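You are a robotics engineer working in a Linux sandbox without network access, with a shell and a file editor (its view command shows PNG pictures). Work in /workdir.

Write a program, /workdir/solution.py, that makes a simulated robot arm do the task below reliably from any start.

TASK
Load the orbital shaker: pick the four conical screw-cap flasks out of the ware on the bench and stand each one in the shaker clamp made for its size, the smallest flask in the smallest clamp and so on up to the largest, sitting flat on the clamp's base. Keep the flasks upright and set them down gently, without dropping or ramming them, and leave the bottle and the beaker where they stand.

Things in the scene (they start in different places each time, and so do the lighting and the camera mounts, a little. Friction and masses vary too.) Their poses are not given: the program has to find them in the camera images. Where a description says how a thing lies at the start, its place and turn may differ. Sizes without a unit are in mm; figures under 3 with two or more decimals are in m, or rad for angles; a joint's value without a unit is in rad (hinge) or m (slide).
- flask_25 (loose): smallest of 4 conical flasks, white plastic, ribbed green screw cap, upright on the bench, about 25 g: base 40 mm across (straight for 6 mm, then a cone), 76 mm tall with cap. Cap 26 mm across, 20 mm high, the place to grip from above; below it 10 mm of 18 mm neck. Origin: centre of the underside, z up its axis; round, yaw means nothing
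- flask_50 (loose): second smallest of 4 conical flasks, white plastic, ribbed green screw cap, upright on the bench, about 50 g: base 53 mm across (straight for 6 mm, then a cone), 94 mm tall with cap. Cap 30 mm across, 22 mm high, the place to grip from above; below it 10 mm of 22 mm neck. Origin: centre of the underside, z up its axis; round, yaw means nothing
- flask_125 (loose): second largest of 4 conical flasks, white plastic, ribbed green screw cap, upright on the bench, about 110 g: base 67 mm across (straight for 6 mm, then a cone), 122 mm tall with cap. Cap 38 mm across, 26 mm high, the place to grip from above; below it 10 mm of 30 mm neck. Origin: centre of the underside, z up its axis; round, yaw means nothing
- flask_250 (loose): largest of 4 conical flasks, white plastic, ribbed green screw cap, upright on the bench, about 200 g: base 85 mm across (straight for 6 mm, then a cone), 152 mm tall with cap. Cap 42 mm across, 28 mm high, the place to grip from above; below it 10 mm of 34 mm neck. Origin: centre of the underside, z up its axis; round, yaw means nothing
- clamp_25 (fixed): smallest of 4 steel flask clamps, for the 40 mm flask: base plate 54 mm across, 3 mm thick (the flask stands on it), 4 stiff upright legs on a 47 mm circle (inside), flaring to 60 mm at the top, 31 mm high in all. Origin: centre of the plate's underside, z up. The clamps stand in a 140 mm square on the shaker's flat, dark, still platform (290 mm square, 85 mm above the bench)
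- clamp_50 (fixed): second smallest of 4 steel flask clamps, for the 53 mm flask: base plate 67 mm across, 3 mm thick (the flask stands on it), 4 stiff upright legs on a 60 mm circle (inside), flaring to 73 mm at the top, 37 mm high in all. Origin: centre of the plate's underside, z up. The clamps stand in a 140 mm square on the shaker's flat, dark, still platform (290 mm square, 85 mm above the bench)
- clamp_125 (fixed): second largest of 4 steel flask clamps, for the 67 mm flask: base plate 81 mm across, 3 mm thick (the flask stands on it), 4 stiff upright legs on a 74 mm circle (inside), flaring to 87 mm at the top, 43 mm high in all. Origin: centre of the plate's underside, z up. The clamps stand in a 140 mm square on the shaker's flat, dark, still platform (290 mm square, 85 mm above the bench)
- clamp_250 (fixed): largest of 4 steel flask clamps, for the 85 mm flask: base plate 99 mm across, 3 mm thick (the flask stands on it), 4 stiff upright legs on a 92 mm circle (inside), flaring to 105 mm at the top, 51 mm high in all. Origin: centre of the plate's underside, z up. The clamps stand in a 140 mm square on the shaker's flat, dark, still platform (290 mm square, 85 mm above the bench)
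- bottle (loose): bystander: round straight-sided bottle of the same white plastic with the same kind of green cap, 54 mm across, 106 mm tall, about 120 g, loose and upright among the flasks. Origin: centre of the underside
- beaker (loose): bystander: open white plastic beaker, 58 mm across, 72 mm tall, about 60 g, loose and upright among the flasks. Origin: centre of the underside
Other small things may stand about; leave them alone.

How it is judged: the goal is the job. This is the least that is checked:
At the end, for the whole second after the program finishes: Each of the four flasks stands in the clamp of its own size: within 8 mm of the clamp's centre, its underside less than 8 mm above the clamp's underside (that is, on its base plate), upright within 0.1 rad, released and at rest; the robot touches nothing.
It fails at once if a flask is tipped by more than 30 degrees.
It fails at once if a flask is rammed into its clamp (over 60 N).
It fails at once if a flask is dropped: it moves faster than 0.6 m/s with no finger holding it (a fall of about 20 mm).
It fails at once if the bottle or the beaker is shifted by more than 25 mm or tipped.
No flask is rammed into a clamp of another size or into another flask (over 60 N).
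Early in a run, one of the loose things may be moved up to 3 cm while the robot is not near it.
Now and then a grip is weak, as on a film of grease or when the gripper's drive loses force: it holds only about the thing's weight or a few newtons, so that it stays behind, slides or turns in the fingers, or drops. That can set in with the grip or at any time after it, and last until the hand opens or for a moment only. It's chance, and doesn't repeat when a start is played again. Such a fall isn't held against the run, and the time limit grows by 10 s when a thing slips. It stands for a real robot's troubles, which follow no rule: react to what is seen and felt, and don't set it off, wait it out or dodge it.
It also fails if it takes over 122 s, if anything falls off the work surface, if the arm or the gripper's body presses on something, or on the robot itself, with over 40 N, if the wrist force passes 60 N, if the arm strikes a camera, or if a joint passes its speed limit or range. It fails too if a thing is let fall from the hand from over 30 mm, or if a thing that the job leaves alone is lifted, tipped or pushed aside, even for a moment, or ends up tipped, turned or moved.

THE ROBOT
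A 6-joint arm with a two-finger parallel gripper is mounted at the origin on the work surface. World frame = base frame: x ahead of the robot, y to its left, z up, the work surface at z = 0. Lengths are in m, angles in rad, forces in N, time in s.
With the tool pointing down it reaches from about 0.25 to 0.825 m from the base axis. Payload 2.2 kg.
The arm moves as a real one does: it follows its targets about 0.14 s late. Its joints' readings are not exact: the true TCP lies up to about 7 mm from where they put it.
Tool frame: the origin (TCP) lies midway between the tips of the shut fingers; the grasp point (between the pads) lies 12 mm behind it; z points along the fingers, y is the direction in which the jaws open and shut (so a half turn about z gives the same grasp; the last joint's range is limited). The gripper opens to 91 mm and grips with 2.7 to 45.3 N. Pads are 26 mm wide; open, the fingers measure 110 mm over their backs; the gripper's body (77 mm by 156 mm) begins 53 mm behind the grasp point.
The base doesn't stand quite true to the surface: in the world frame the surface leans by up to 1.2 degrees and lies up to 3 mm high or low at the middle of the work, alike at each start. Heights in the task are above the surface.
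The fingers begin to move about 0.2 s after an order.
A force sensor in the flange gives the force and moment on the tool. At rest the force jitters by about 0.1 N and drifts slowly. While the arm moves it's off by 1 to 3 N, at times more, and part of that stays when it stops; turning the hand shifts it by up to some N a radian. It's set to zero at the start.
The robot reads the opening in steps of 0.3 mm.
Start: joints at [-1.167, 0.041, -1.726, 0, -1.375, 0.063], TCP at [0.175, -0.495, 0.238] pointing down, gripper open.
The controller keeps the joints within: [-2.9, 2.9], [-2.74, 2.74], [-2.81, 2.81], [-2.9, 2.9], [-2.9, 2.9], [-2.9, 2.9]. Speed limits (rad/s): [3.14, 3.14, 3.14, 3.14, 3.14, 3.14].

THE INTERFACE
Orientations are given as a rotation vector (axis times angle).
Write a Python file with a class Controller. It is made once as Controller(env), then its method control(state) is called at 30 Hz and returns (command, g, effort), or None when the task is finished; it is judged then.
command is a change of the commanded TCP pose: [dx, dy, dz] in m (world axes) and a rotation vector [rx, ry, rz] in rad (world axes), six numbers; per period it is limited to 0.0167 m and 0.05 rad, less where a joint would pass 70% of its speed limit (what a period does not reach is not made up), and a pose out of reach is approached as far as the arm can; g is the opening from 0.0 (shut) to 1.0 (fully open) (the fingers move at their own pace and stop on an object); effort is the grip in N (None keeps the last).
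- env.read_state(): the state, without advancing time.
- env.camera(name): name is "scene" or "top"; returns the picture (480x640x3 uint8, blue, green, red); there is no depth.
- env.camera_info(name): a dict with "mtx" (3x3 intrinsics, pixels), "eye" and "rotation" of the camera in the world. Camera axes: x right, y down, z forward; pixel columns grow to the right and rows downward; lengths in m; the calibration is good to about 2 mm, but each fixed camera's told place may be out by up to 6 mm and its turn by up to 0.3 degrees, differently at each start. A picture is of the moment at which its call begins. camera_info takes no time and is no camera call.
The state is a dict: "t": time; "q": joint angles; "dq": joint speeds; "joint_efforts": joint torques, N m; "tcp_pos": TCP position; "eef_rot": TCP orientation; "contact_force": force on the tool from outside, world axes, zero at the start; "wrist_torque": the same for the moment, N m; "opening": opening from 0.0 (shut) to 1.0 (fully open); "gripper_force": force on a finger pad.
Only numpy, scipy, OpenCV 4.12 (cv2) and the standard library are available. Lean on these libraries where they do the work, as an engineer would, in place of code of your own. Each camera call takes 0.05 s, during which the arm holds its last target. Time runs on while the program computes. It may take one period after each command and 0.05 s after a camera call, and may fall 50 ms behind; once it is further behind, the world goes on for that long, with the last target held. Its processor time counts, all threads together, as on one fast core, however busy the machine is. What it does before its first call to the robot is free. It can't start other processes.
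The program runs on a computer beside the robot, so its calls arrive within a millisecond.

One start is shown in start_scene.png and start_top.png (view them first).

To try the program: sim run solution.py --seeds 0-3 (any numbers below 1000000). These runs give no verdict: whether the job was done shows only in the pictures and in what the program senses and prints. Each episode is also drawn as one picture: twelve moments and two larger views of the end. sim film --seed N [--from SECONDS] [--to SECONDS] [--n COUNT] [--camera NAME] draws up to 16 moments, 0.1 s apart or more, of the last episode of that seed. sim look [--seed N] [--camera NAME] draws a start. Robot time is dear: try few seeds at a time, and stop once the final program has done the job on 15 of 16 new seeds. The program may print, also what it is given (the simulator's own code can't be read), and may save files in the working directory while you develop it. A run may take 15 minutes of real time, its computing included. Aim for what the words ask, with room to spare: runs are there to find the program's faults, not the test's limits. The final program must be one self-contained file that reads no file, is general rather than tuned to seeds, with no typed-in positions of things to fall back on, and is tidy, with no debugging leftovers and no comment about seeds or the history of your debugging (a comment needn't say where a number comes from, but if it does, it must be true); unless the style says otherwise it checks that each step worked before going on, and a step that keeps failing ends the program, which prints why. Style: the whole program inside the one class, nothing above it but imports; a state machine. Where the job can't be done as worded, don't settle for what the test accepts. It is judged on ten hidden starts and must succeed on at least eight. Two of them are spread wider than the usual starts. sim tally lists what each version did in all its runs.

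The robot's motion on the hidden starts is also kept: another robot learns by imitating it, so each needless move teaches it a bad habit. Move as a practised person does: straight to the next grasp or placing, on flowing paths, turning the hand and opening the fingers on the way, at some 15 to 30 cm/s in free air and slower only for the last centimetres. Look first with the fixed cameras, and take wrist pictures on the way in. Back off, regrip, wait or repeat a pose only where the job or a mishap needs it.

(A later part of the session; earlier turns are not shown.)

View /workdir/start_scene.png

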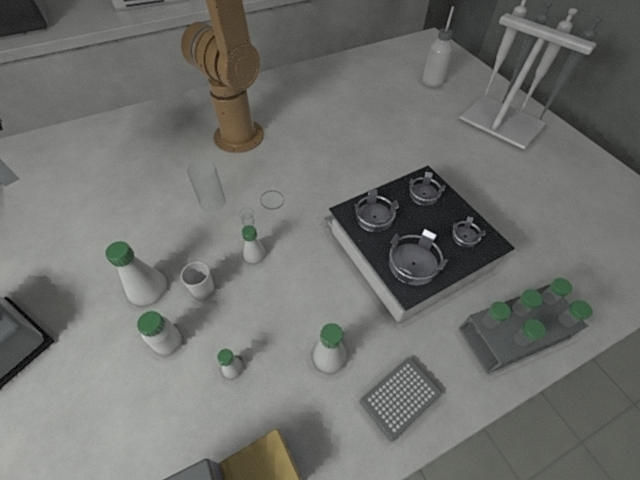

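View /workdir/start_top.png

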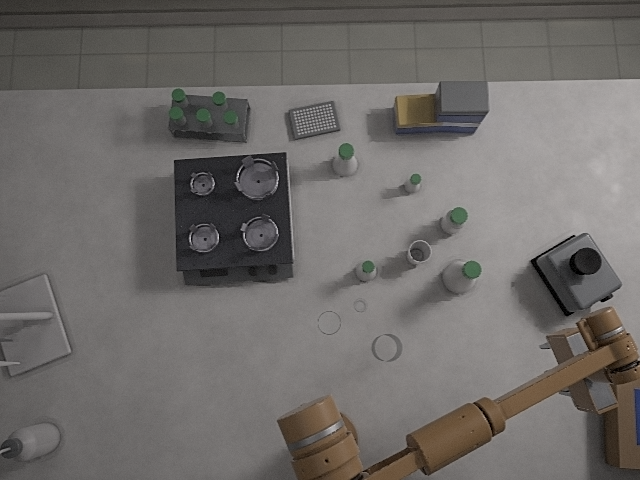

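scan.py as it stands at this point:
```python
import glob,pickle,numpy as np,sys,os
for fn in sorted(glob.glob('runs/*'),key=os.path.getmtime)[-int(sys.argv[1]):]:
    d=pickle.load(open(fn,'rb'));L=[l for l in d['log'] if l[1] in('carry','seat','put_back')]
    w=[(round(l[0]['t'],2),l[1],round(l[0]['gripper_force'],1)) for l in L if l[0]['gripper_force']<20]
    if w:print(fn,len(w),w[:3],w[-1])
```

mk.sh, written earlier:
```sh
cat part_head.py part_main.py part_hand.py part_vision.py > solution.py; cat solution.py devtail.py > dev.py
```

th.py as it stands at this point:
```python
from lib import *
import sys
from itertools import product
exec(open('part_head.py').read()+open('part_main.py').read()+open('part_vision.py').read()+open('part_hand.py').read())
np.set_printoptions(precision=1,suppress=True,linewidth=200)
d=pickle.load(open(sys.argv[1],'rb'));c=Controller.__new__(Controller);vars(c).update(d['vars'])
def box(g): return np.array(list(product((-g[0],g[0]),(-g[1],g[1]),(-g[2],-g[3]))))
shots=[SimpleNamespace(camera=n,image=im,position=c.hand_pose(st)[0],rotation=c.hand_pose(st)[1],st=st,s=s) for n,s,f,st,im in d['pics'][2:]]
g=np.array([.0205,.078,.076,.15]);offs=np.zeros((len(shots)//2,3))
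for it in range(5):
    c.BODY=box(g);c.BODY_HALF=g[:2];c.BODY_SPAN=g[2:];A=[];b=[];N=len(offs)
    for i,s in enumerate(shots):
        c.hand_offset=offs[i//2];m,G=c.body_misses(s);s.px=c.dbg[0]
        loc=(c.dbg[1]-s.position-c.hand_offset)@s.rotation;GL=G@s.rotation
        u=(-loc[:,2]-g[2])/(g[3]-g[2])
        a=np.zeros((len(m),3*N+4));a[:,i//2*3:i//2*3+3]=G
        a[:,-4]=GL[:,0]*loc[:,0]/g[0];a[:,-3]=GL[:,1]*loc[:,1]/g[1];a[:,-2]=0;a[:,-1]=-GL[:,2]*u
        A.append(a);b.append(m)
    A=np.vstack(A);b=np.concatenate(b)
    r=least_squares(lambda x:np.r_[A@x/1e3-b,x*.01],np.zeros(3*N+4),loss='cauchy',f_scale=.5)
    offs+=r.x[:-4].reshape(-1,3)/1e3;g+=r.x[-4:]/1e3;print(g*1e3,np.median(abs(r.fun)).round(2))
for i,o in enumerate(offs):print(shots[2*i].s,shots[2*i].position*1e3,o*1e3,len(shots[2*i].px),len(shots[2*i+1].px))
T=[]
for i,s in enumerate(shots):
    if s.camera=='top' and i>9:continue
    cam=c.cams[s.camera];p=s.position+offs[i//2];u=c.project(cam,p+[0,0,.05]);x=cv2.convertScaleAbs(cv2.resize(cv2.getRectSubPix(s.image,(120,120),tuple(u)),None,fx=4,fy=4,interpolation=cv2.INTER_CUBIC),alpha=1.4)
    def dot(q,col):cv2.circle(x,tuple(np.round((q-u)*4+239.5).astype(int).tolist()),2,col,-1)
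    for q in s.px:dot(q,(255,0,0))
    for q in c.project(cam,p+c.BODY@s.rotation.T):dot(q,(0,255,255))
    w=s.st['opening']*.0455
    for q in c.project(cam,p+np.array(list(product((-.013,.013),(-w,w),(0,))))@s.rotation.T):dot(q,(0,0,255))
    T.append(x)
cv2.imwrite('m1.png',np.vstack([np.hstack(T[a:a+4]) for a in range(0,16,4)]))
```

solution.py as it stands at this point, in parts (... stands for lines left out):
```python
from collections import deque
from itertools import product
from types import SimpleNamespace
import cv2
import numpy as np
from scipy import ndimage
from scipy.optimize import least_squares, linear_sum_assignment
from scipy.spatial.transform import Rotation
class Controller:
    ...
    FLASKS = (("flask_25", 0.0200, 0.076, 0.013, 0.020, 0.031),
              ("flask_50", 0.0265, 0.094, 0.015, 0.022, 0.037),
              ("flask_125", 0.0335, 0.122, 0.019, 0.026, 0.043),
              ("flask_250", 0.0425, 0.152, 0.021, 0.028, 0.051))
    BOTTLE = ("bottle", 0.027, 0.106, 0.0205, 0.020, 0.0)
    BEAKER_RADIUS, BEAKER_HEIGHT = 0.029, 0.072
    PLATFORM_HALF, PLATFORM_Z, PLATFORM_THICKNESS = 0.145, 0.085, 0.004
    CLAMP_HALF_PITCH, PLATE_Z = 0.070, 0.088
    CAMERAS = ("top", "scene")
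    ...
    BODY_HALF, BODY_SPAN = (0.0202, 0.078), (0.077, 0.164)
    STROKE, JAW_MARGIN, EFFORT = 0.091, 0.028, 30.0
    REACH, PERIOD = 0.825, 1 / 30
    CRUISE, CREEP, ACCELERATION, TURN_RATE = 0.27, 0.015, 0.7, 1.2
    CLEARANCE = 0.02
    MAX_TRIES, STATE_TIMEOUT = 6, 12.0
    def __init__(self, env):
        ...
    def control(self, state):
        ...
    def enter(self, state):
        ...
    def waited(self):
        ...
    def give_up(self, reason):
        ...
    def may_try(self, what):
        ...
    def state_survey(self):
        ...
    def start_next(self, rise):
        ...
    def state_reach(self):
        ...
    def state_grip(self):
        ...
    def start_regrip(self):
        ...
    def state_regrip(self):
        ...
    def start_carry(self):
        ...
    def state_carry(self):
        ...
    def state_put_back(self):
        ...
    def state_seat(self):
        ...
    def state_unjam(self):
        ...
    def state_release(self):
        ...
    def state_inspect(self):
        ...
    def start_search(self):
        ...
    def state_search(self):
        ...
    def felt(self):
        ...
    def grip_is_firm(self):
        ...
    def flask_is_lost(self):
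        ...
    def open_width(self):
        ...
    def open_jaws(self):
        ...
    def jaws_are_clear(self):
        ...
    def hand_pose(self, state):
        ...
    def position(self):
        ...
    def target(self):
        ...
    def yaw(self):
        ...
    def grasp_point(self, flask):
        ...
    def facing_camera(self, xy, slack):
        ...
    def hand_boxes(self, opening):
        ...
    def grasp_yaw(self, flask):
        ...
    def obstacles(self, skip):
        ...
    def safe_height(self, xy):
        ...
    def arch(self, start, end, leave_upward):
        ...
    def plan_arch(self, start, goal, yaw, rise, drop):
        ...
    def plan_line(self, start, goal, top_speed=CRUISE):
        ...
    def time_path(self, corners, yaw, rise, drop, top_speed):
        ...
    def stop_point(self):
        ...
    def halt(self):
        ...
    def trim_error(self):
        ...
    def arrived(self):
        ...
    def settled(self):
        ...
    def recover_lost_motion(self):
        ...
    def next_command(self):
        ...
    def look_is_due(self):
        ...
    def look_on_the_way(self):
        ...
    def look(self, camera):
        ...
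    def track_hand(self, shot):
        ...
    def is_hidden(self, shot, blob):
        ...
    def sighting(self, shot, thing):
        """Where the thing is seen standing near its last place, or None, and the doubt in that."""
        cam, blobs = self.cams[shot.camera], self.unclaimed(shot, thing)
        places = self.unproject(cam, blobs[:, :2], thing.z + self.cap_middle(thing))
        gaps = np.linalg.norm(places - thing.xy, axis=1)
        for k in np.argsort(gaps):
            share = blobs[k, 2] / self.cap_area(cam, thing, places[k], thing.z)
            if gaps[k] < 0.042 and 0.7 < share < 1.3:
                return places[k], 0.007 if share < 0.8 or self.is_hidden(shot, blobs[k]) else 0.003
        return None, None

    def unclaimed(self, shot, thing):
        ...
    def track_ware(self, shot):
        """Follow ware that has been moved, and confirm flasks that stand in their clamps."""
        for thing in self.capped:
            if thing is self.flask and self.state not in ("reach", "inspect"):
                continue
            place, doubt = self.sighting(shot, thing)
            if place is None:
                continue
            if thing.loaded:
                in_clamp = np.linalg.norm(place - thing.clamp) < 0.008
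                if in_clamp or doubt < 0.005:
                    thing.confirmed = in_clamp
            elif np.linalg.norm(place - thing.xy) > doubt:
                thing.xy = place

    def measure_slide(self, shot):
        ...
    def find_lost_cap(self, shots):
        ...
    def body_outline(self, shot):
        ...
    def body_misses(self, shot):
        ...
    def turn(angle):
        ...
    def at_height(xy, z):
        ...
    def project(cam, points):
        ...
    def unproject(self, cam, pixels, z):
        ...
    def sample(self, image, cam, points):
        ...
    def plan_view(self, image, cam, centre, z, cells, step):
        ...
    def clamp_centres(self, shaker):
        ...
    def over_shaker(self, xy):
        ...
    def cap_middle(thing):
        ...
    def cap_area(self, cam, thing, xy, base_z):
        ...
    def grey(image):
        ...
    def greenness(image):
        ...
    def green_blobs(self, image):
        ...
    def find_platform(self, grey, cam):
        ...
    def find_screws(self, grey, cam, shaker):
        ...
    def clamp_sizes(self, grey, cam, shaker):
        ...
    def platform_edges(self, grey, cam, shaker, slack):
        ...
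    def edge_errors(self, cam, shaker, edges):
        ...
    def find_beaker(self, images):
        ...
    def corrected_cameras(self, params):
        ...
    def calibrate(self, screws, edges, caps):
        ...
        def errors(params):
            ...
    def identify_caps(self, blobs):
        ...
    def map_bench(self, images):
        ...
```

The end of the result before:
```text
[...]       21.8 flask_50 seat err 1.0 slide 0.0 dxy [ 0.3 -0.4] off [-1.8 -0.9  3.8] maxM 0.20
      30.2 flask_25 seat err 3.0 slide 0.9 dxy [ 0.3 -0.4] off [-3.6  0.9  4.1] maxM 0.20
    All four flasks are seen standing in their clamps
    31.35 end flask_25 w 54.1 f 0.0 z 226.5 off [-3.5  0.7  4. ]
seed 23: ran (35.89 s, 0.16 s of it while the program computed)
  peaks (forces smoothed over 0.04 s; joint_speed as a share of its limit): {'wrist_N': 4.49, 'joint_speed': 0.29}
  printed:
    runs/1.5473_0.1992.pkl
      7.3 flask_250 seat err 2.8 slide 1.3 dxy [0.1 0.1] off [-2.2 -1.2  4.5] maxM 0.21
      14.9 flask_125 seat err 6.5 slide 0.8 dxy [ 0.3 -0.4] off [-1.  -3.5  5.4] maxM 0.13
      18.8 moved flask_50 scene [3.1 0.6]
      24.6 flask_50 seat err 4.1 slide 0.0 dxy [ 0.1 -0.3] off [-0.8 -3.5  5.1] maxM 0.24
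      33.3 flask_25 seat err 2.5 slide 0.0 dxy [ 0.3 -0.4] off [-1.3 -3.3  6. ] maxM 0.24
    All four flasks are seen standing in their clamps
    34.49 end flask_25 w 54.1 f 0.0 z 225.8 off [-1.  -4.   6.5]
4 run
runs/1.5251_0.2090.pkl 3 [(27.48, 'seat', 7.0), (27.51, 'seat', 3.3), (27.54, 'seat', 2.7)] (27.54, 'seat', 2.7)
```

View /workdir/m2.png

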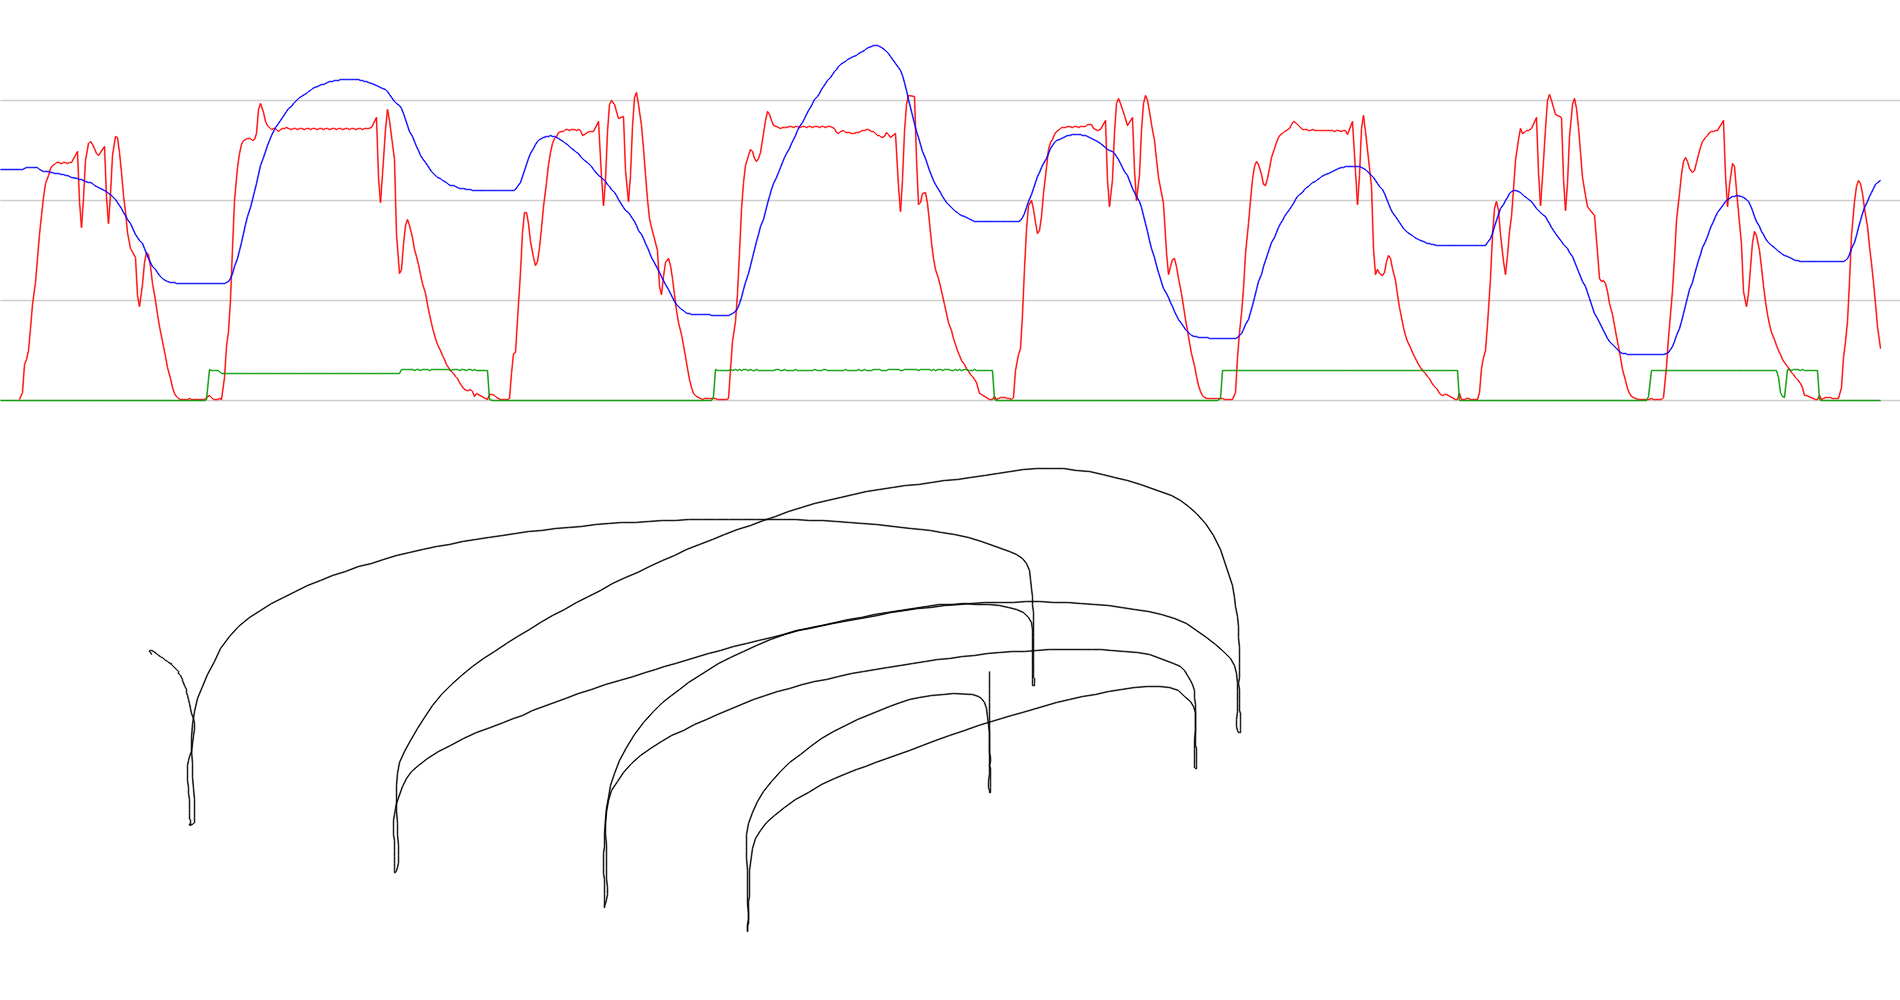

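```bash
cd /workdir; python - <<'E'
s=open('part_main.py').read()
for a,b in [('place, doubt = ','place, whole = '),('if in_clamp or doubt < 0.005:','if in_clamp or whole:'),('thing.xy) > doubt:','thing.xy) > (0.005 if whole else 0.007):'),
('"""Where the thing is seen standing near its last place, or None, and the doubt in that."""','"""Where the thing stands near its last place, or None, and if all its cap shows."""'),
('return places[k], 0.007 if share < 0.8 or self.is_hidden(shot, blobs[k]) else 0.003','return places[k], share > 0.8 and not self.is_hidden(shot, blobs[k])'),('return None, None','return None, False')]:
    assert a in s,a; s=s.replace(a,b)
open('part_main.py','w').write(s)
E
sh mk.sh; sed -n 1,300p solution.py; grep -n "dbg\|seed" solution.py; wc -l solution.py
```

```text
from collections import deque
from itertools import product
from types import SimpleNamespace

import cv2
import numpy as np
from scipy import ndimage
from scipy.optimize import least_squares, linear_sum_assignment
from scipy.spatial.transform import Rotation


class Controller:
    """Loads four conical flasks into the clamps of an orbital shaker, largest first.

    States: survey, then reach -> grip -> carry -> seat -> release for each flask, then inspect.
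    A weak grip leads through put_back and regrip, a flask caught on its clamp through unjam,
    and a lost or missed flask through search.

    All geometry is in the bench frame: the world frame tilted and raised so that the work
    surface is z = 0. It is fitted, with both camera poses, to the first pictures. The offset
    between the arm's readings and the true hand is measured in pictures taken on the way.
    """

    # name, base radius, height, cap radius, cap height, clamp height
    FLASKS = (("flask_25", 0.0200, 0.076, 0.013, 0.020, 0.031),
              ("flask_50", 0.0265, 0.094, 0.015, 0.022, 0.037),
              ("flask_125", 0.0335, 0.122, 0.019, 0.026, 0.043),
              ("flask_250", 0.0425, 0.152, 0.021, 0.028, 0.051))
    BOTTLE = ("bottle", 0.027, 0.106, 0.0205, 0.020, 0.0)
    BEAKER_RADIUS, BEAKER_HEIGHT = 0.029, 0.072
    PLATFORM_HALF, PLATFORM_Z, PLATFORM_THICKNESS = 0.145, 0.085, 0.004
    CLAMP_HALF_PITCH, PLATE_Z = 0.070, 0.088
    CAMERAS = ("top", "scene")

    # The gripper's orange housing: half sizes in tool x and y, and its span behind the TCP.
    BODY_HALF, BODY_SPAN = (0.0202, 0.078), (0.077, 0.164)
    STROKE, JAW_MARGIN, EFFORT = 0.091, 0.028, 30.0
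    REACH, PERIOD = 0.825, 1 / 30
    CRUISE, CREEP, ACCELERATION, TURN_RATE = 0.27, 0.015, 0.7, 1.2
    CLEARANCE = 0.02
    MAX_TRIES, STATE_TIMEOUT = 6, 12.0

    def __init__(self, env):
        self.env = env
        fields = ("name", "radius", "height", "cap_radius", "cap_height", "clamp_height")
        self.capped = [SimpleNamespace(**dict(zip(fields, row)), z=0.0, tries=0,
                                       loaded=False, confirmed=False)
                       for row in (*self.FLASKS, self.BOTTLE)]
        self.flasks = self.capped[:4]
        self.told = {}
        for name in self.CAMERAS:
            info = env.camera_info(name)
            self.told[name] = SimpleNamespace(
                mtx=np.array(info["mtx"]), eye=np.array(info["eye"]),
                rot=Rotation.from_rotvec(info["rotation"]).as_matrix())
        self.state, self.since, self.views = "survey", 0.0, 0
        self.now = self.width = None
        self.cams, self.corrections = self.told, np.zeros(15)
        self.tilt = self.origin = self.shaker = self.beaker = None
        self.flask = self.path = self.sent = None
        self.holding, self.jaws = False, self.STROKE
        self.grip_height = self.slide = 0.0
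        self.free_wrench = self.seat_goal = self.lost_at = None
        self.hand_offset, self.hand_doubt = np.zeros(3), np.eye(3) * 0.005 ** 2
        self.hand_seen_at = None
        self.wrenches, self.trail = deque(maxlen=24), deque(maxlen=13)

    # ------------------------------------------------------------------ state machine

    def control(self, state):
        self.now = state
        self.width = state["opening"] * self.STROKE
        self.wrenches.append(np.r_[state["contact_force"], state["wrist_torque"]])
        if self.waited() > self.STATE_TIMEOUT:
            self.give_up(f"the step '{self.state}' does not finish")
        else:
            getattr(self, "state_" + self.state)()
        if self.state == "end":
            return None
        return self.next_command(), min(self.jaws / self.STROKE, 1.0), self.EFFORT

    def enter(self, state):
        self.state, self.since = state, self.now["t"]

    def waited(self):
        return self.now["t"] - self.since

    def give_up(self, reason):
        print("Stopped: " + reason)
        self.enter("end")

    def may_try(self, what):
        """Count a try at the present flask, and end the program after too many."""
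        self.flask.tries += 1
        if self.flask.tries > self.MAX_TRIES:
            self.give_up(f"{self.flask.name}: {what} keeps failing")
        return self.state != "end"

    def state_survey(self):
        problem = self.map_bench({name: self.env.camera(name) for name in self.CAMERAS})
        self.views += 1
        if problem is None:
            self.sent = self.hand_pose(self.now)
            self.start_next(rise=0.0)
        elif self.views >= self.MAX_TRIES:
            self.give_up(problem)

    def start_next(self, rise):
        """Head for the largest flask still to load, or rise clear to inspect the result."""
        waiting = [flask for flask in self.flasks if not flask.loaded]
        if not waiting:
            self.plan_line(self.target(), self.target() + [0, 0, 0.085 if rise else 0.0])
            return self.enter("inspect")
        flask = self.flask = waiting[-1]
        if self.may_try("picking it up"):
            self.plan_arch(self.target(), self.grasp_point(flask), self.grasp_yaw(flask), rise,
                           drop=flask.cap_height + 0.028)
            self.path.looks = [(0.8, "top"), (0.4, "scene"), (-0.1, "scene")]
            self.enter("reach")

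    def state_reach(self):
        flask, path = self.flask, self.path
        if path.clock >= path.risen:
            self.open_jaws()
        if self.look_on_the_way():
            goal = self.grasp_point(flask)
            if path.clock > path.dropping and np.linalg.norm(goal - path.goal) > 0.006:
                self.plan_arch(self.stop_point(), goal, self.yaw(), 0.0, flask.cap_height + 0.018)
            else:
                path.goal = goal
        if np.linalg.norm(self.felt()[:3]) > 12:
            print(f"The hand bumped into something on the way to {flask.name}")
            self.start_search()
        elif self.arrived():
            self.jaws = 0.0
            self.enter("grip")

    def state_grip(self):
        firm, excess = self.grip_is_firm(), self.width - 2 * self.flask.cap_radius
        if firm and abs(excess) < 0.003:
            self.holding = True
            self.grip_height = self.position()[2] - self.flask.z
            self.start_carry()
        elif excess < -0.005 or (self.waited() > 1.0 and abs(excess) >= 0.003):
            print(f"Missed the cap of {self.flask.name}")
            self.start_search()
        elif self.waited() > 1.0:
            self.start_regrip()

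    def start_regrip(self):
        print(f"Weak grip on {self.flask.name}: gripping again")
        self.holding = False
        self.open_jaws()
        if self.may_try("the grip"):
            self.enter("regrip")

    def state_regrip(self):
        if self.jaws_are_clear():
            self.plan_line(self.target(), self.grasp_point(self.flask))
            self.enter("reach")

    def start_carry(self):
        flask = self.flask
        self.slide, self.free_wrench = 0.0, None
        seat = self.at_height(flask.clamp, self.PLATE_Z + self.grip_height + 0.002)
        self.plan_arch(self.target(), seat, self.facing_camera(flask.clamp, 0.35), rise=0.07,
                       drop=flask.clamp_height + 0.028)
        self.path.looks = [(0.35, "top"), (0.05, "scene")]
        self.enter("carry")

    def state_carry(self):
        if self.flask_is_lost():
            return self.start_search()
        if not self.grip_is_firm() and np.linalg.norm(self.target()[:2] - self.flask.xy) < 0.01:
            back = self.at_height(self.flask.xy, self.flask.z + self.grip_height)
            self.plan_line(self.position(), back, 0.06)
            return self.enter("put_back")
        shot = self.look_on_the_way()
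        if shot and shot.camera == "scene":
            self.measure_slide(shot)
            self.path.goal[2] = self.PLATE_Z + self.grip_height + self.slide + 0.002
        if self.path.clock > self.path.dropping and not self.path.looks:
            self.enter("seat")

    def state_put_back(self):
        """The grip went weak at lift-off: stand the flask where it was."""
        if self.flask_is_lost():
            self.start_search()
        elif self.felt()[2] > 5 or (self.waited() > 0.3 and self.settled()):
            self.halt()
            self.start_regrip()

    def state_seat(self):
        """Lower the flask into its clamp, giving way sideways, until the plate is felt."""
        flask, path = self.flask, self.path
        if self.flask_is_lost():
            return self.start_search()
        above = self.position()[2] - self.grip_height - self.PLATE_Z
        if self.free_wrench is None or above - self.slide > flask.clamp_height + 0.005:
            self.free_wrench = np.median(self.wrenches, 0)
        wrench = self.wrenches[-1] - self.free_wrench
        sideways = np.array([-wrench[4], wrench[3]])
        moment = np.linalg.norm(sideways)
        sideways /= moment + 1e-9
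        path.goal[:2] += sideways * np.clip(0.04 * (moment - 0.2), 0, 0.015) * self.PERIOD
        if path.clock >= path.times[-1]:
            path.goal[2] -= self.CREEP * self.PERIOD
        on_plate = above < self.slide + 0.006 or (above < 0.02 and moment < 0.3)
        if above < -0.005 or (wrench[2] > 4 and on_plate):
            self.halt()
            self.holding, flask.loaded, flask.confirmed = False, True, False
            flask.xy, flask.z = flask.clamp, self.PLATE_Z
            self.open_jaws()
            self.views = 0
            self.enter("release")
        elif wrench[2] > 8 and self.may_try("seating it"):
            print(f"{flask.name} caught on its clamp: easing it over")
            self.seat_goal = path.goal + np.r_[0.003 * sideways, 0]
            clear = self.at_height(self.seat_goal[:2], self.position()[2] + 0.006)
            self.plan_line(self.stop_point(), clear)
            self.enter("unjam")

    def state_unjam(self):
        if self.arrived():
            self.plan_line(self.target(), self.seat_goal, 2 * self.CREEP)
            self.enter("seat")

    def state_release(self):
        """Look over the bench while the fingers open, then move on."""
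        if self.views == 0:
            self.views += 1
            shots = [self.look(name) for name in self.CAMERAS]
            self.beaker = self.find_beaker({shot.camera: shot.image for shot in shots})
        elif self.jaws_are_clear():
            self.start_next(rise=self.flask.cap_height + 0.018)

    def state_inspect(self):
        if not self.settled():
            return
        for name in self.CAMERAS:
            self.look(name)
        doubtful = [flask for flask in self.flasks if not flask.confirmed]
        if doubtful:
            self.flask = doubtful[-1]
            self.start_search()
        else:
            print("All four flasks are seen standing in their clamps")
            self.enter("end")

    def start_search(self):
        """Lift the open hand clear, to see where the present flask is."""
        flask = self.flask
        self.holding = flask.loaded = False
        self.open_jaws()
        start = self.stop_point() + [0, 0, 0.003]
        goal = self.at_height(start[:2], max(start[2], self.safe_height(start[None, :2])[0] + 0.04))
        self.plan_line(start, goal)
        self.views, self.lost_at = 0, goal
        self.enter("search")

    def state_search(self):
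        if not self.settled():
            return
        flask = self.flask
        cap = self.find_lost_cap([self.look(name) for name in self.CAMERAS])
        self.views += 1
        if cap is not None:
            flask.xy, flask.z = cap[:2], cap[2] - self.cap_middle(flask)
            support = self.PLATE_Z if self.over_shaker(flask.xy) else 0.0
            if flask.z < support - 0.012:
                return self.give_up(f"{flask.name} has fallen over")
            flask.loaded = flask.confirmed = (np.linalg.norm(flask.xy - flask.clamp) < 0.008
                                              and abs(flask.z - self.PLATE_Z) < 0.006)
            self.start_next(rise=0.0)
        elif self.views < 3:
            bearing = np.arctan2(self.lost_at[1], self.lost_at[0]) + 0.7 * (-1) ** self.views
            spot = 0.38 * self.turn(bearing)[:, 0]
            self.plan_arch(self.target(), self.at_height(spot, 0.3), self.yaw(), 0.0, 0.0)
            self.enter("search")
        else:
            self.give_up(f"{flask.name} is nowhere to be seen")

    # ------------------------------------------------------------------ touch

    def felt(self):
        """The force and moment on the tool, less what they have been lately."""
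        return self.wrenches[-1] - np.median(self.wrenches, 0)

    def grip_is_firm(self):
        return self.now["gripper_force"] > 0.5 * self.EFFORT

    def flask_is_lost(self):
        lost = self.width < 2 * self.flask.cap_radius - 0.005
        if lost:
            print(f"{self.flask.name} slipped out of the fingers")
        return lost

    def open_width(self):
        """The hand starts wide open, and stays so until its first grip."""
        if self.jaws == self.STROKE:
925 solution.py
```

```bash
cd /workdir; python - <<'E'
s=open('part_main.py').read()
a='''        flask = self.flask
        self.holding = flask.loaded = False
'''
assert a in s
s=s.replace(a,'''        flask = self.flask
        if self.state == "seat":
            flask.xy, flask.z = flask.clamp, self.PLATE_Z
        self.holding = flask.loaded = False
''')
open('part_main.py','w').write(s)
E
sh mk.sh; sim run solution.py --seeds 1000-1007
```

```text
seed 1000: ran (32.79 s, 0.16 s of it while the program computed)
  peaks (forces smoothed over 0.04 s; joint_speed as a share of its limit): {'wrist_N': 10.87, 'joint_speed': 0.29}
  printed:
    All four flasks are seen standing in their clamps
seed 1001: ran (30.89 s, 0.16 s of it while the program computed)
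  peaks (forces smoothed over 0.04 s; joint_speed as a share of its limit): {'wrist_N': 7.51, 'joint_speed': 0.31}
  printed:
    All four flasks are seen standing in their clamps
seed 1002: ran (38.83 s, 0.16 s of it while the program computed)
  peaks (forces smoothed over 0.04 s; joint_speed as a share of its limit): {'wrist_N': 21.14, 'joint_speed': 0.32}
  printed:
    flask_50 caught on its clamp: easing it over
    flask_50 caught on its clamp: easing it over
    flask_50 caught on its clamp: easing it over
    Weak grip on flask_25: gripping again
    All four flasks are seen standing in their clamps
seed 1003: ran (32.42 s, 0.18 s of it while the program computed)
  peaks (forces smoothed over 0.04 s; joint_speed as a share of its limit): {'wrist_N': 8.22, 'joint_speed': 0.31}
  printed:
    All four flasks are seen standing in their clamps
seed 1004: ran (33.56 s, 0.16 s of it while the program computed)
  peaks (forces smoothed over 0.04 s; joint_speed as a share of its limit): {'wrist_N': 5.0, 'joint_speed': 0.28}
  printed:
    All four flasks are seen standing in their clamps
seed 1005: ran (35.03 s, 0.16 s of it while the program computed)
  peaks (forces smoothed over 0.04 s; joint_speed as a share of its limit): {'wrist_N': 8.28, 'joint_speed': 0.3}
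  printed:
    All four flasks are seen standing in their clamps
seed 1006: ran (30.17 s, 0.14 s of it while the program computed)
  peaks (forces smoothed over 0.04 s; joint_speed as a share of its limit): {'wrist_N': 8.45, 'joint_speed': 0.37}
  printed:
    All four flasks are seen standing in their clamps
seed 1007: ran (35.05 s, 0.15 s of it while the program computed)
  peaks (forces smoothed over 0.04 s; joint_speed as a share of its limit): {'wrist_N': 7.83, 'joint_speed': 0.3}
  printed:
    All four flasks are seen standing in their clamps
seed 1000 drawn, picture: /workdir/pics/film_40_1000.png
seed 1001 drawn, picture: /workdir/pics/film_40_1001.png
seed 1002 drawn, picture: /workdir/pics/film_40_1002.png
seed 1003 drawn, picture: /workdir/pics/film_40_1003.png
seed 1004 drawn, picture: /workdir/pics/film_40_1004.png
seed 1005 drawn, picture: /workdir/pics/film_40_1005.png
seed 1006 drawn, picture: /workdir/pics/film_40_1006.png
seed 1007 drawn, picture: /workdir/pics/film_40_1007.png
8 run
```

View /workdir/pics/film_40_1002.png

```bash
cd /workdir; sim film --seed 1002 --from 21 --to 27 --n 16
```

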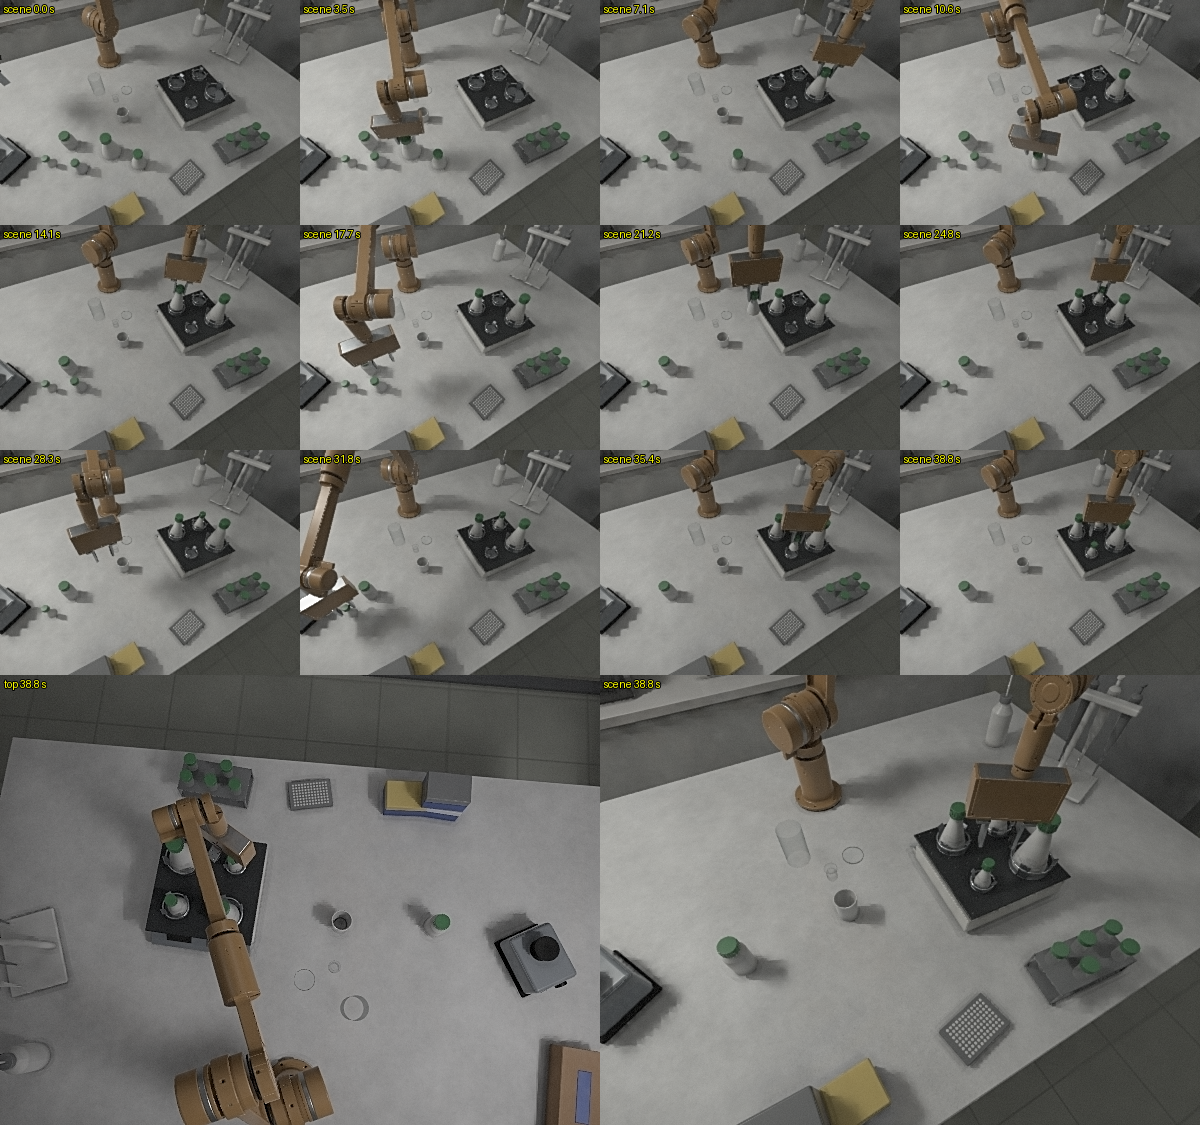

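```text
picture: /workdir/pics/part_1_1002.png
```

```bash
cd /workdir; sim run dev.py --seeds 1002 | grep -v drawn; python scan.py 1
```

View /workdir/pics/part_1_1002.png

```text
seed 1002: ran (36.52 s, 0.15 s of it while the program computed)
  peaks (forces smoothed over 0.04 s; joint_speed as a share of its limit): {'wrist_N': 11.41, 'joint_speed': 0.32}
  printed:
    runs/1.5417_0.1876.pkl
      1.5 moved flask_50 top [-26.9   7.3]
      7.4 flask_250 seat err 5.2 slide 0.0 dxy [ 0.3 -0.5] off [-1.  -4.6  6.3] maxM 0.18
    11.48 put_back flask_125 w 37.2 f 5.3 z 94.2 off [-2.9  1.   7.1]
    Weak grip on flask_125: gripping again
    11.78 regrip flask_125 w 37.2 f 2.2 z 94.6 off [-2.9  1.   7.1]
      16.2 flask_125 seat err 2.3 slide 0.0 dxy [ 0.2 -0. ] off [-1.  -2.9  6.3] maxM 0.26
      24.7 flask_50 seat err 8.4 slide 0.0 dxy [ 0.4 -0.4] off [-0.4 -5.3  9.1] maxM 0.16
      34.0 flask_25 seat err 3.2 slide 0.0 dxy [ 0.3 -0.4] off [-3.  -4.4  5.4] maxM 0.25
    All four flasks are seen standing in their clamps
    35.12 end flask_25 w 54.1 f 0.0 z 227.0 off [-2.3 -1.8  5.1]
1 run
runs/1.5417_0.1876.pkl 10 [(11.45, 'carry', 16.8), (11.48, 'put_back', 5.3), (11.52, 'put_back', 2.7)] (11.75, 'put_back', 2.2)
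```

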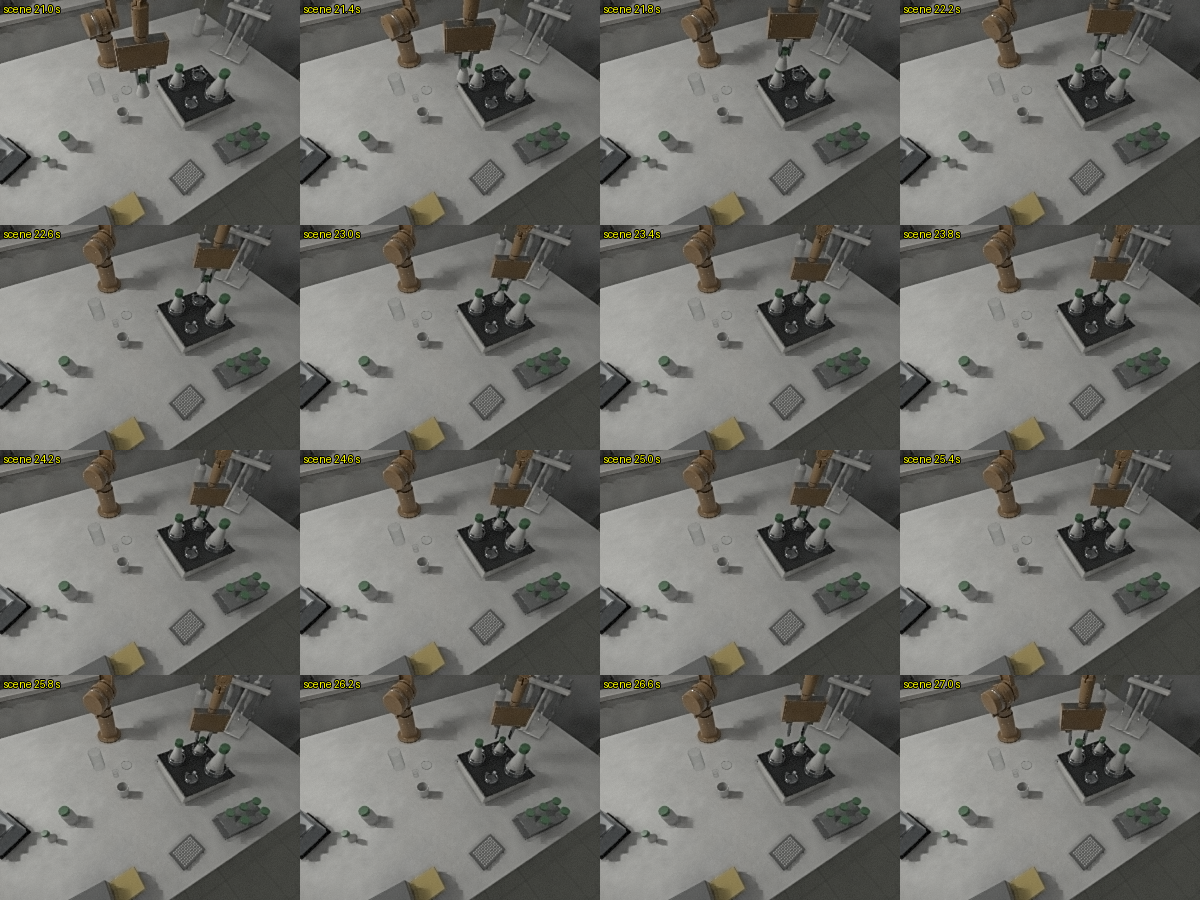

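```bash
cd /workdir; sed -i 's/self.grip_height + 0.002)/self.grip_height + self.LANDING)/; s/self.slide + 0.002$/self.slide + self.LANDING/; s/above < self.slide + 0.006 or/above < self.slide + 0.013 or/' part_main.py; sed -i 's/^    CLEARANCE = 0.02/    CLEARANCE, LANDING = 0.02, 0.005/' part_head.py; sh mk.sh; grep -n "LANDING\|on_plate =" solution.py; sim run solution.py --seeds 2000-2007 | grep -v printed
```

```text
40:    CLEARANCE, LANDING = 0.02, 0.005
165:        seat = self.at_height(flask.clamp, self.PLATE_Z + self.grip_height + self.LANDING)
181:            self.path.goal[2] = self.PLATE_Z + self.grip_height + self.slide + self.LANDING
208:        on_plate = above < self.slide + 0.013 or (above < 0.02 and moment < 0.3)
seed 2000: ran (33.16 s, 0.16 s of it while the program computed)
  peaks (forces smoothed over 0.04 s; joint_speed as a share of its limit): {'wrist_N': 10.51, 'joint_speed': 0.28}
    All four flasks are seen standing in their clamps
seed 2001: ran (35.39 s, 0.16 s of it while the program computed)
  peaks (forces smoothed over 0.04 s; joint_speed as a share of its limit): {'wrist_N': 8.18, 'joint_speed': 0.27}
    Weak grip on flask_25: gripping again
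    All four flasks are seen standing in their clamps
seed 2002: ran (34.9 s, 0.17 s of it while the program computed)
  peaks (forces smoothed over 0.04 s; joint_speed as a share of its limit): {'wrist_N': 6.1, 'joint_speed': 0.28}
    All four flasks are seen standing in their clamps
seed 2003: ran (36.39 s, 0.16 s of it while the program computed)
  peaks (forces smoothed over 0.04 s; joint_speed as a share of its limit): {'wrist_N': 8.04, 'joint_speed': 0.32}
    All four flasks are seen standing in their clamps
seed 2004: ran (35.22 s, 0.15 s of it while the program computed)
  peaks (forces smoothed over 0.04 s; joint_speed as a share of its limit): {'wrist_N': 8.21, 'joint_speed': 0.3}
    All four flasks are seen standing in their clamps
seed 2005: ran (33.62 s, 0.15 s of it while the program computed)
  peaks (forces smoothed over 0.04 s; joint_speed as a share of its limit): {'wrist_N': 8.42, 'joint_speed': 0.31}
    All four flasks are seen standing in their clamps
seed 2006: ran (31.27 s, 0.13 s of it while the program computed)
  peaks (forces smoothed over 0.04 s; joint_speed as a share of its limit): {'wrist_N': 8.78, 'joint_speed': 0.21}
    All four flasks are seen standing in their clamps
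seed 2007: ran (38.83 s, 0.16 s of it while the program computed)
  peaks (forces smoothed over 0.04 s; joint_speed as a share of its limit): {'wrist_N': 7.89, 'joint_speed': 0.31}
    Weak grip on flask_25: gripping again
    All four flasks are seen standing in their clamps
seed 2000 drawn, picture: /workdir/pics/film_49_2000.png
seed 2001 drawn, picture: /workdir/pics/film_49_2001.png
seed 2002 drawn, picture: /workdir/pics/film_49_2002.png
seed 2003 drawn, picture: /workdir/pics/film_49_2003.png
seed 2004 drawn, picture: /workdir/pics/film_49_2004.png
seed 2005 drawn, picture: /workdir/pics/film_49_2005.png
seed 2006 drawn, picture: /workdir/pics/film_49_2006.png
seed 2007 drawn, picture: /workdir/pics/film_49_2007.png
8 run
```

```bash
cd /workdir; sim run solution.py --seeds 2008-2015 | grep -v "printed\|drawn"; sim tally | tail -4; python -c "
import cv2,glob,numpy as np
T=[]
for s in range(2000,2016):
    im=cv2.imread(glob.glob(f'pics/film_*_{s}.png')[0])[675:,600:];x=cv2.resize(im,(480,360));cv2.putText(x,str(s),(5,350),0,.7,(0,0,255),2);T.append(x)
cv2.imwrite('m1.png',np.vstack([np.hstack(T[a:a+4]) for a in range(0,16,4)]))"
```

View /workdir/m1.png

```text
seed 2008: ran (39.68 s, 0.17 s of it while the program computed)
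  peaks (forces smoothed over 0.04 s; joint_speed as a share of its limit): {'wrist_N': 10.68, 'joint_speed': 0.3}
    Weak grip on flask_50: gripping again
    All four flasks are seen standing in their clamps
seed 2009: ran (34.35 s, 0.15 s of it while the program computed)
  peaks (forces smoothed over 0.04 s; joint_speed as a share of its limit): {'wrist_N': 5.9, 'joint_speed': 0.3}
    All four flasks are seen standing in their clamps
seed 2010: ran (30.84 s, 0.14 s of it while the program computed)
  peaks (forces smoothed over 0.04 s; joint_speed as a share of its limit): {'wrist_N': 4.43, 'joint_speed': 0.27}
    All four flasks are seen standing in their clamps
seed 2011: ran (33.61 s, 0.14 s of it while the program computed)
  peaks (forces smoothed over 0.04 s; joint_speed as a share of its limit): {'wrist_N': 8.97, 'joint_speed': 0.26}
    All four flasks are seen standing in their clamps
seed 2012: ran (34.94 s, 0.14 s of it while the program computed)
  peaks (forces smoothed over 0.04 s; joint_speed as a share of its limit): {'wrist_N': 6.71, 'joint_speed': 0.29}
    Weak grip on flask_125: gripping again
    All four flasks are seen standing in their clamps
seed 2013: ran (34.58 s, 0.15 s of it while the program computed)
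  peaks (forces smoothed over 0.04 s; joint_speed as a share of its limit): {'wrist_N': 8.32, 'joint_speed': 0.29}
    Weak grip on flask_125: gripping again
    All four flasks are seen standing in their clamps
seed 2014: ran (35.59 s, 0.16 s of it while the program computed)
  peaks (forces smoothed over 0.04 s; joint_speed as a share of its limit): {'wrist_N': 6.68, 'joint_speed': 0.29}
    Weak grip on flask_50: gripping again
    All four flasks are seen standing in their clamps
seed 2015: ran (31.47 s, 0.14 s of it while the program computed)
  peaks (forces smoothed over 0.04 s; joint_speed as a share of its limit): {'wrist_N': 7.05, 'joint_speed': 0.36}
    All four flasks are seen standing in their clamps
8 run
version 8, dev.py: 4 runs, on seeds 20-23; peak wrist force 7 N, highest fall 0 mm, largest shift of a thing to be left alone 0 mm
version 9, solution.py: 8 runs, on seeds 1000-1007; peak wrist force 21 N, highest fall 0 mm, largest shift of a thing to be left alone 0 mm
version 10, dev.py: 1 runs, on seeds 1002; peak wrist force 11 N, highest fall 0 mm, largest shift of a thing to be left alone 0 mm
version 11, solution.py as it stands: 16 runs, on seeds 2000-2015; peak wrist force 11 N, highest fall 0 mm, largest shift of a thing to be left alone 0 mm
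```

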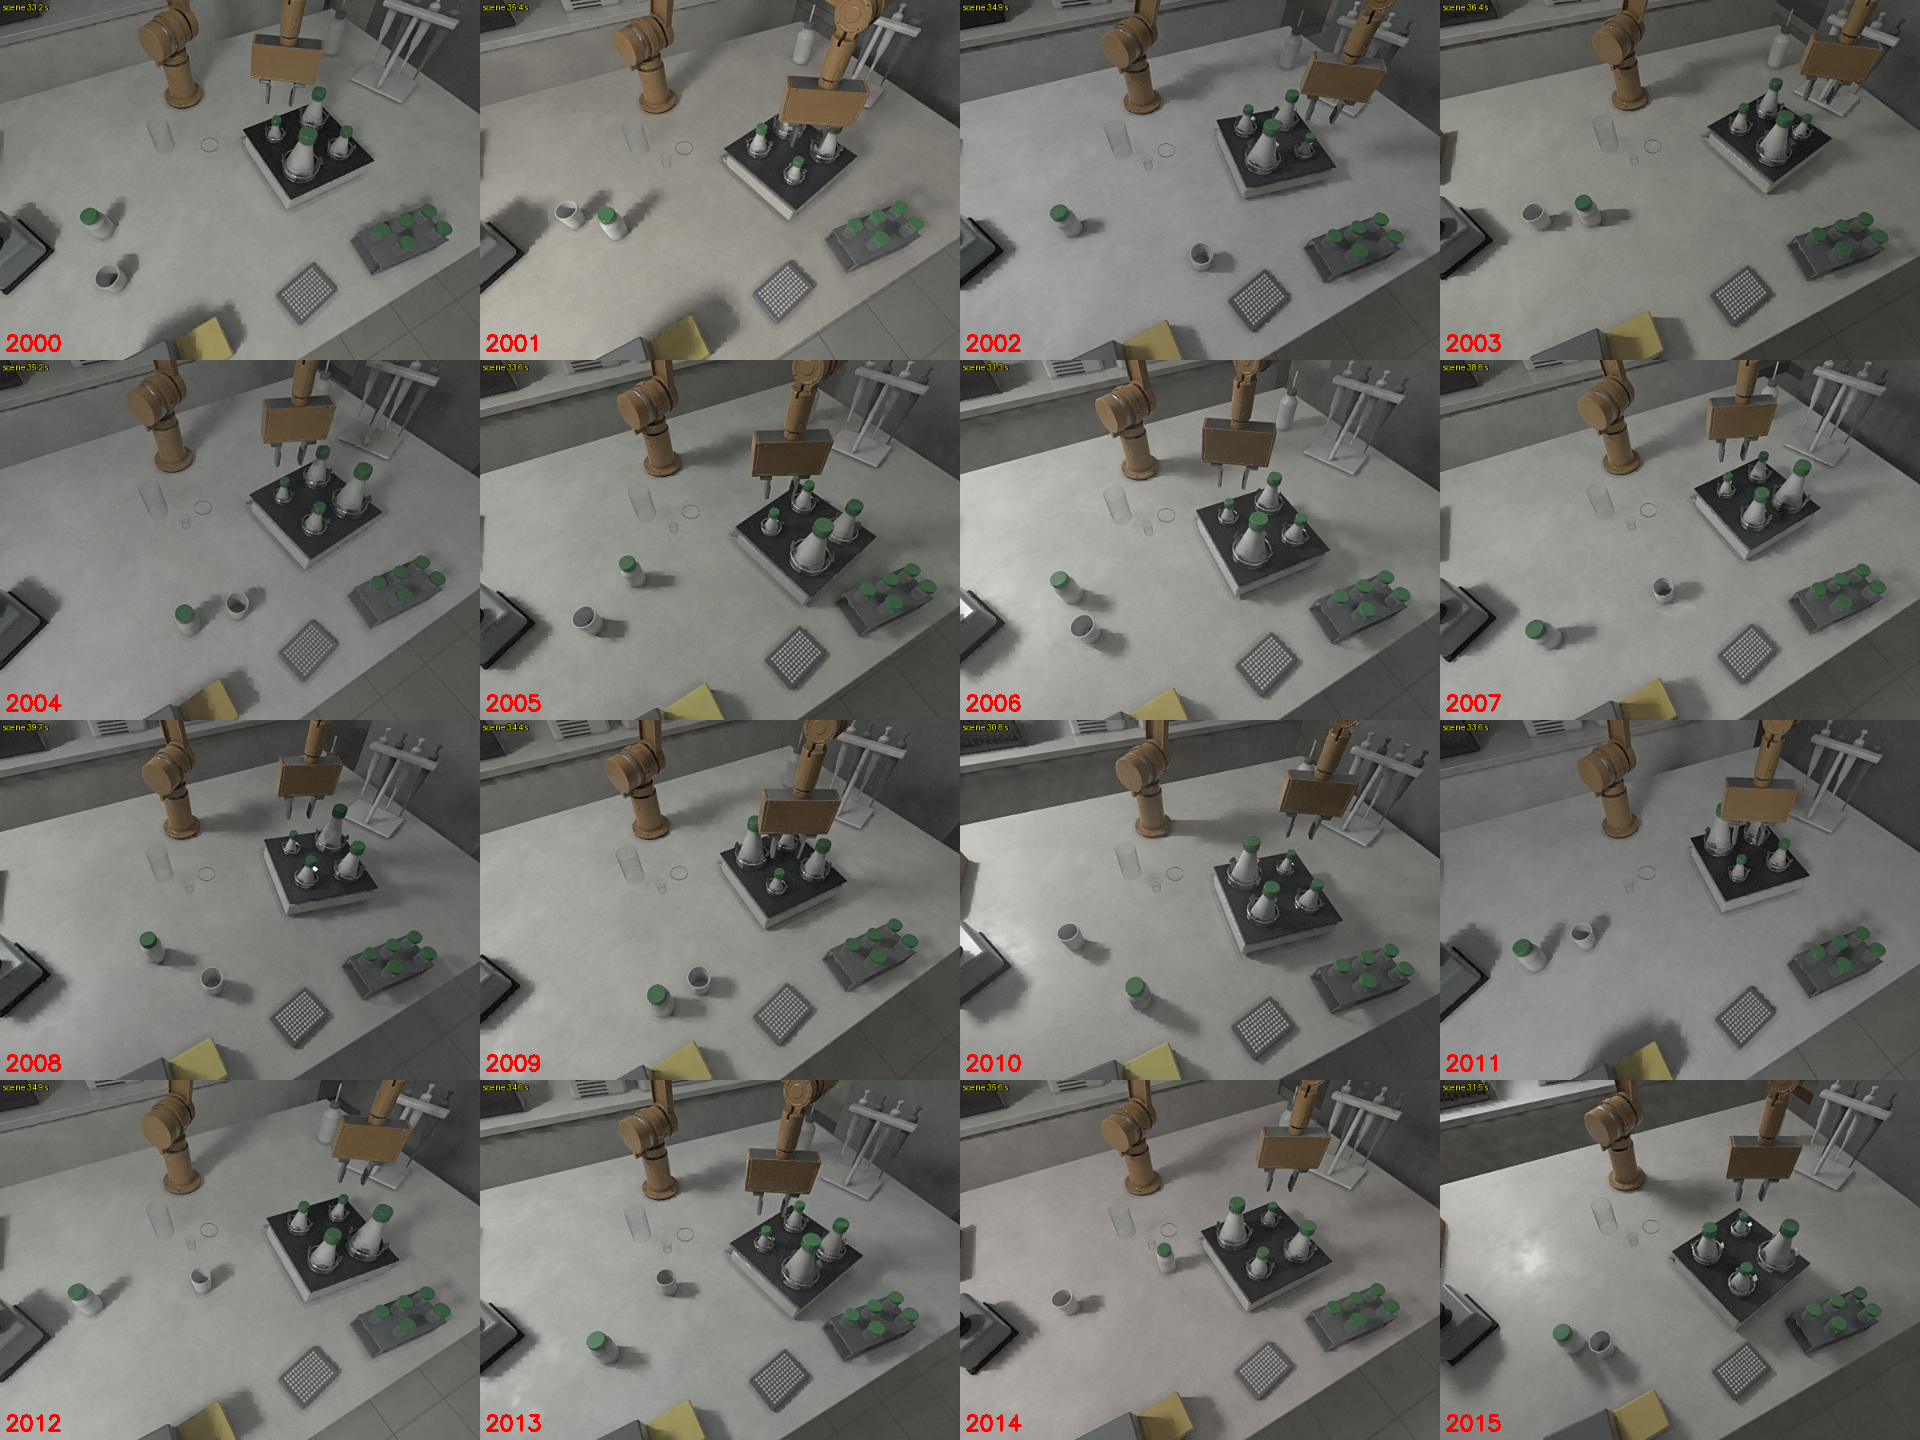

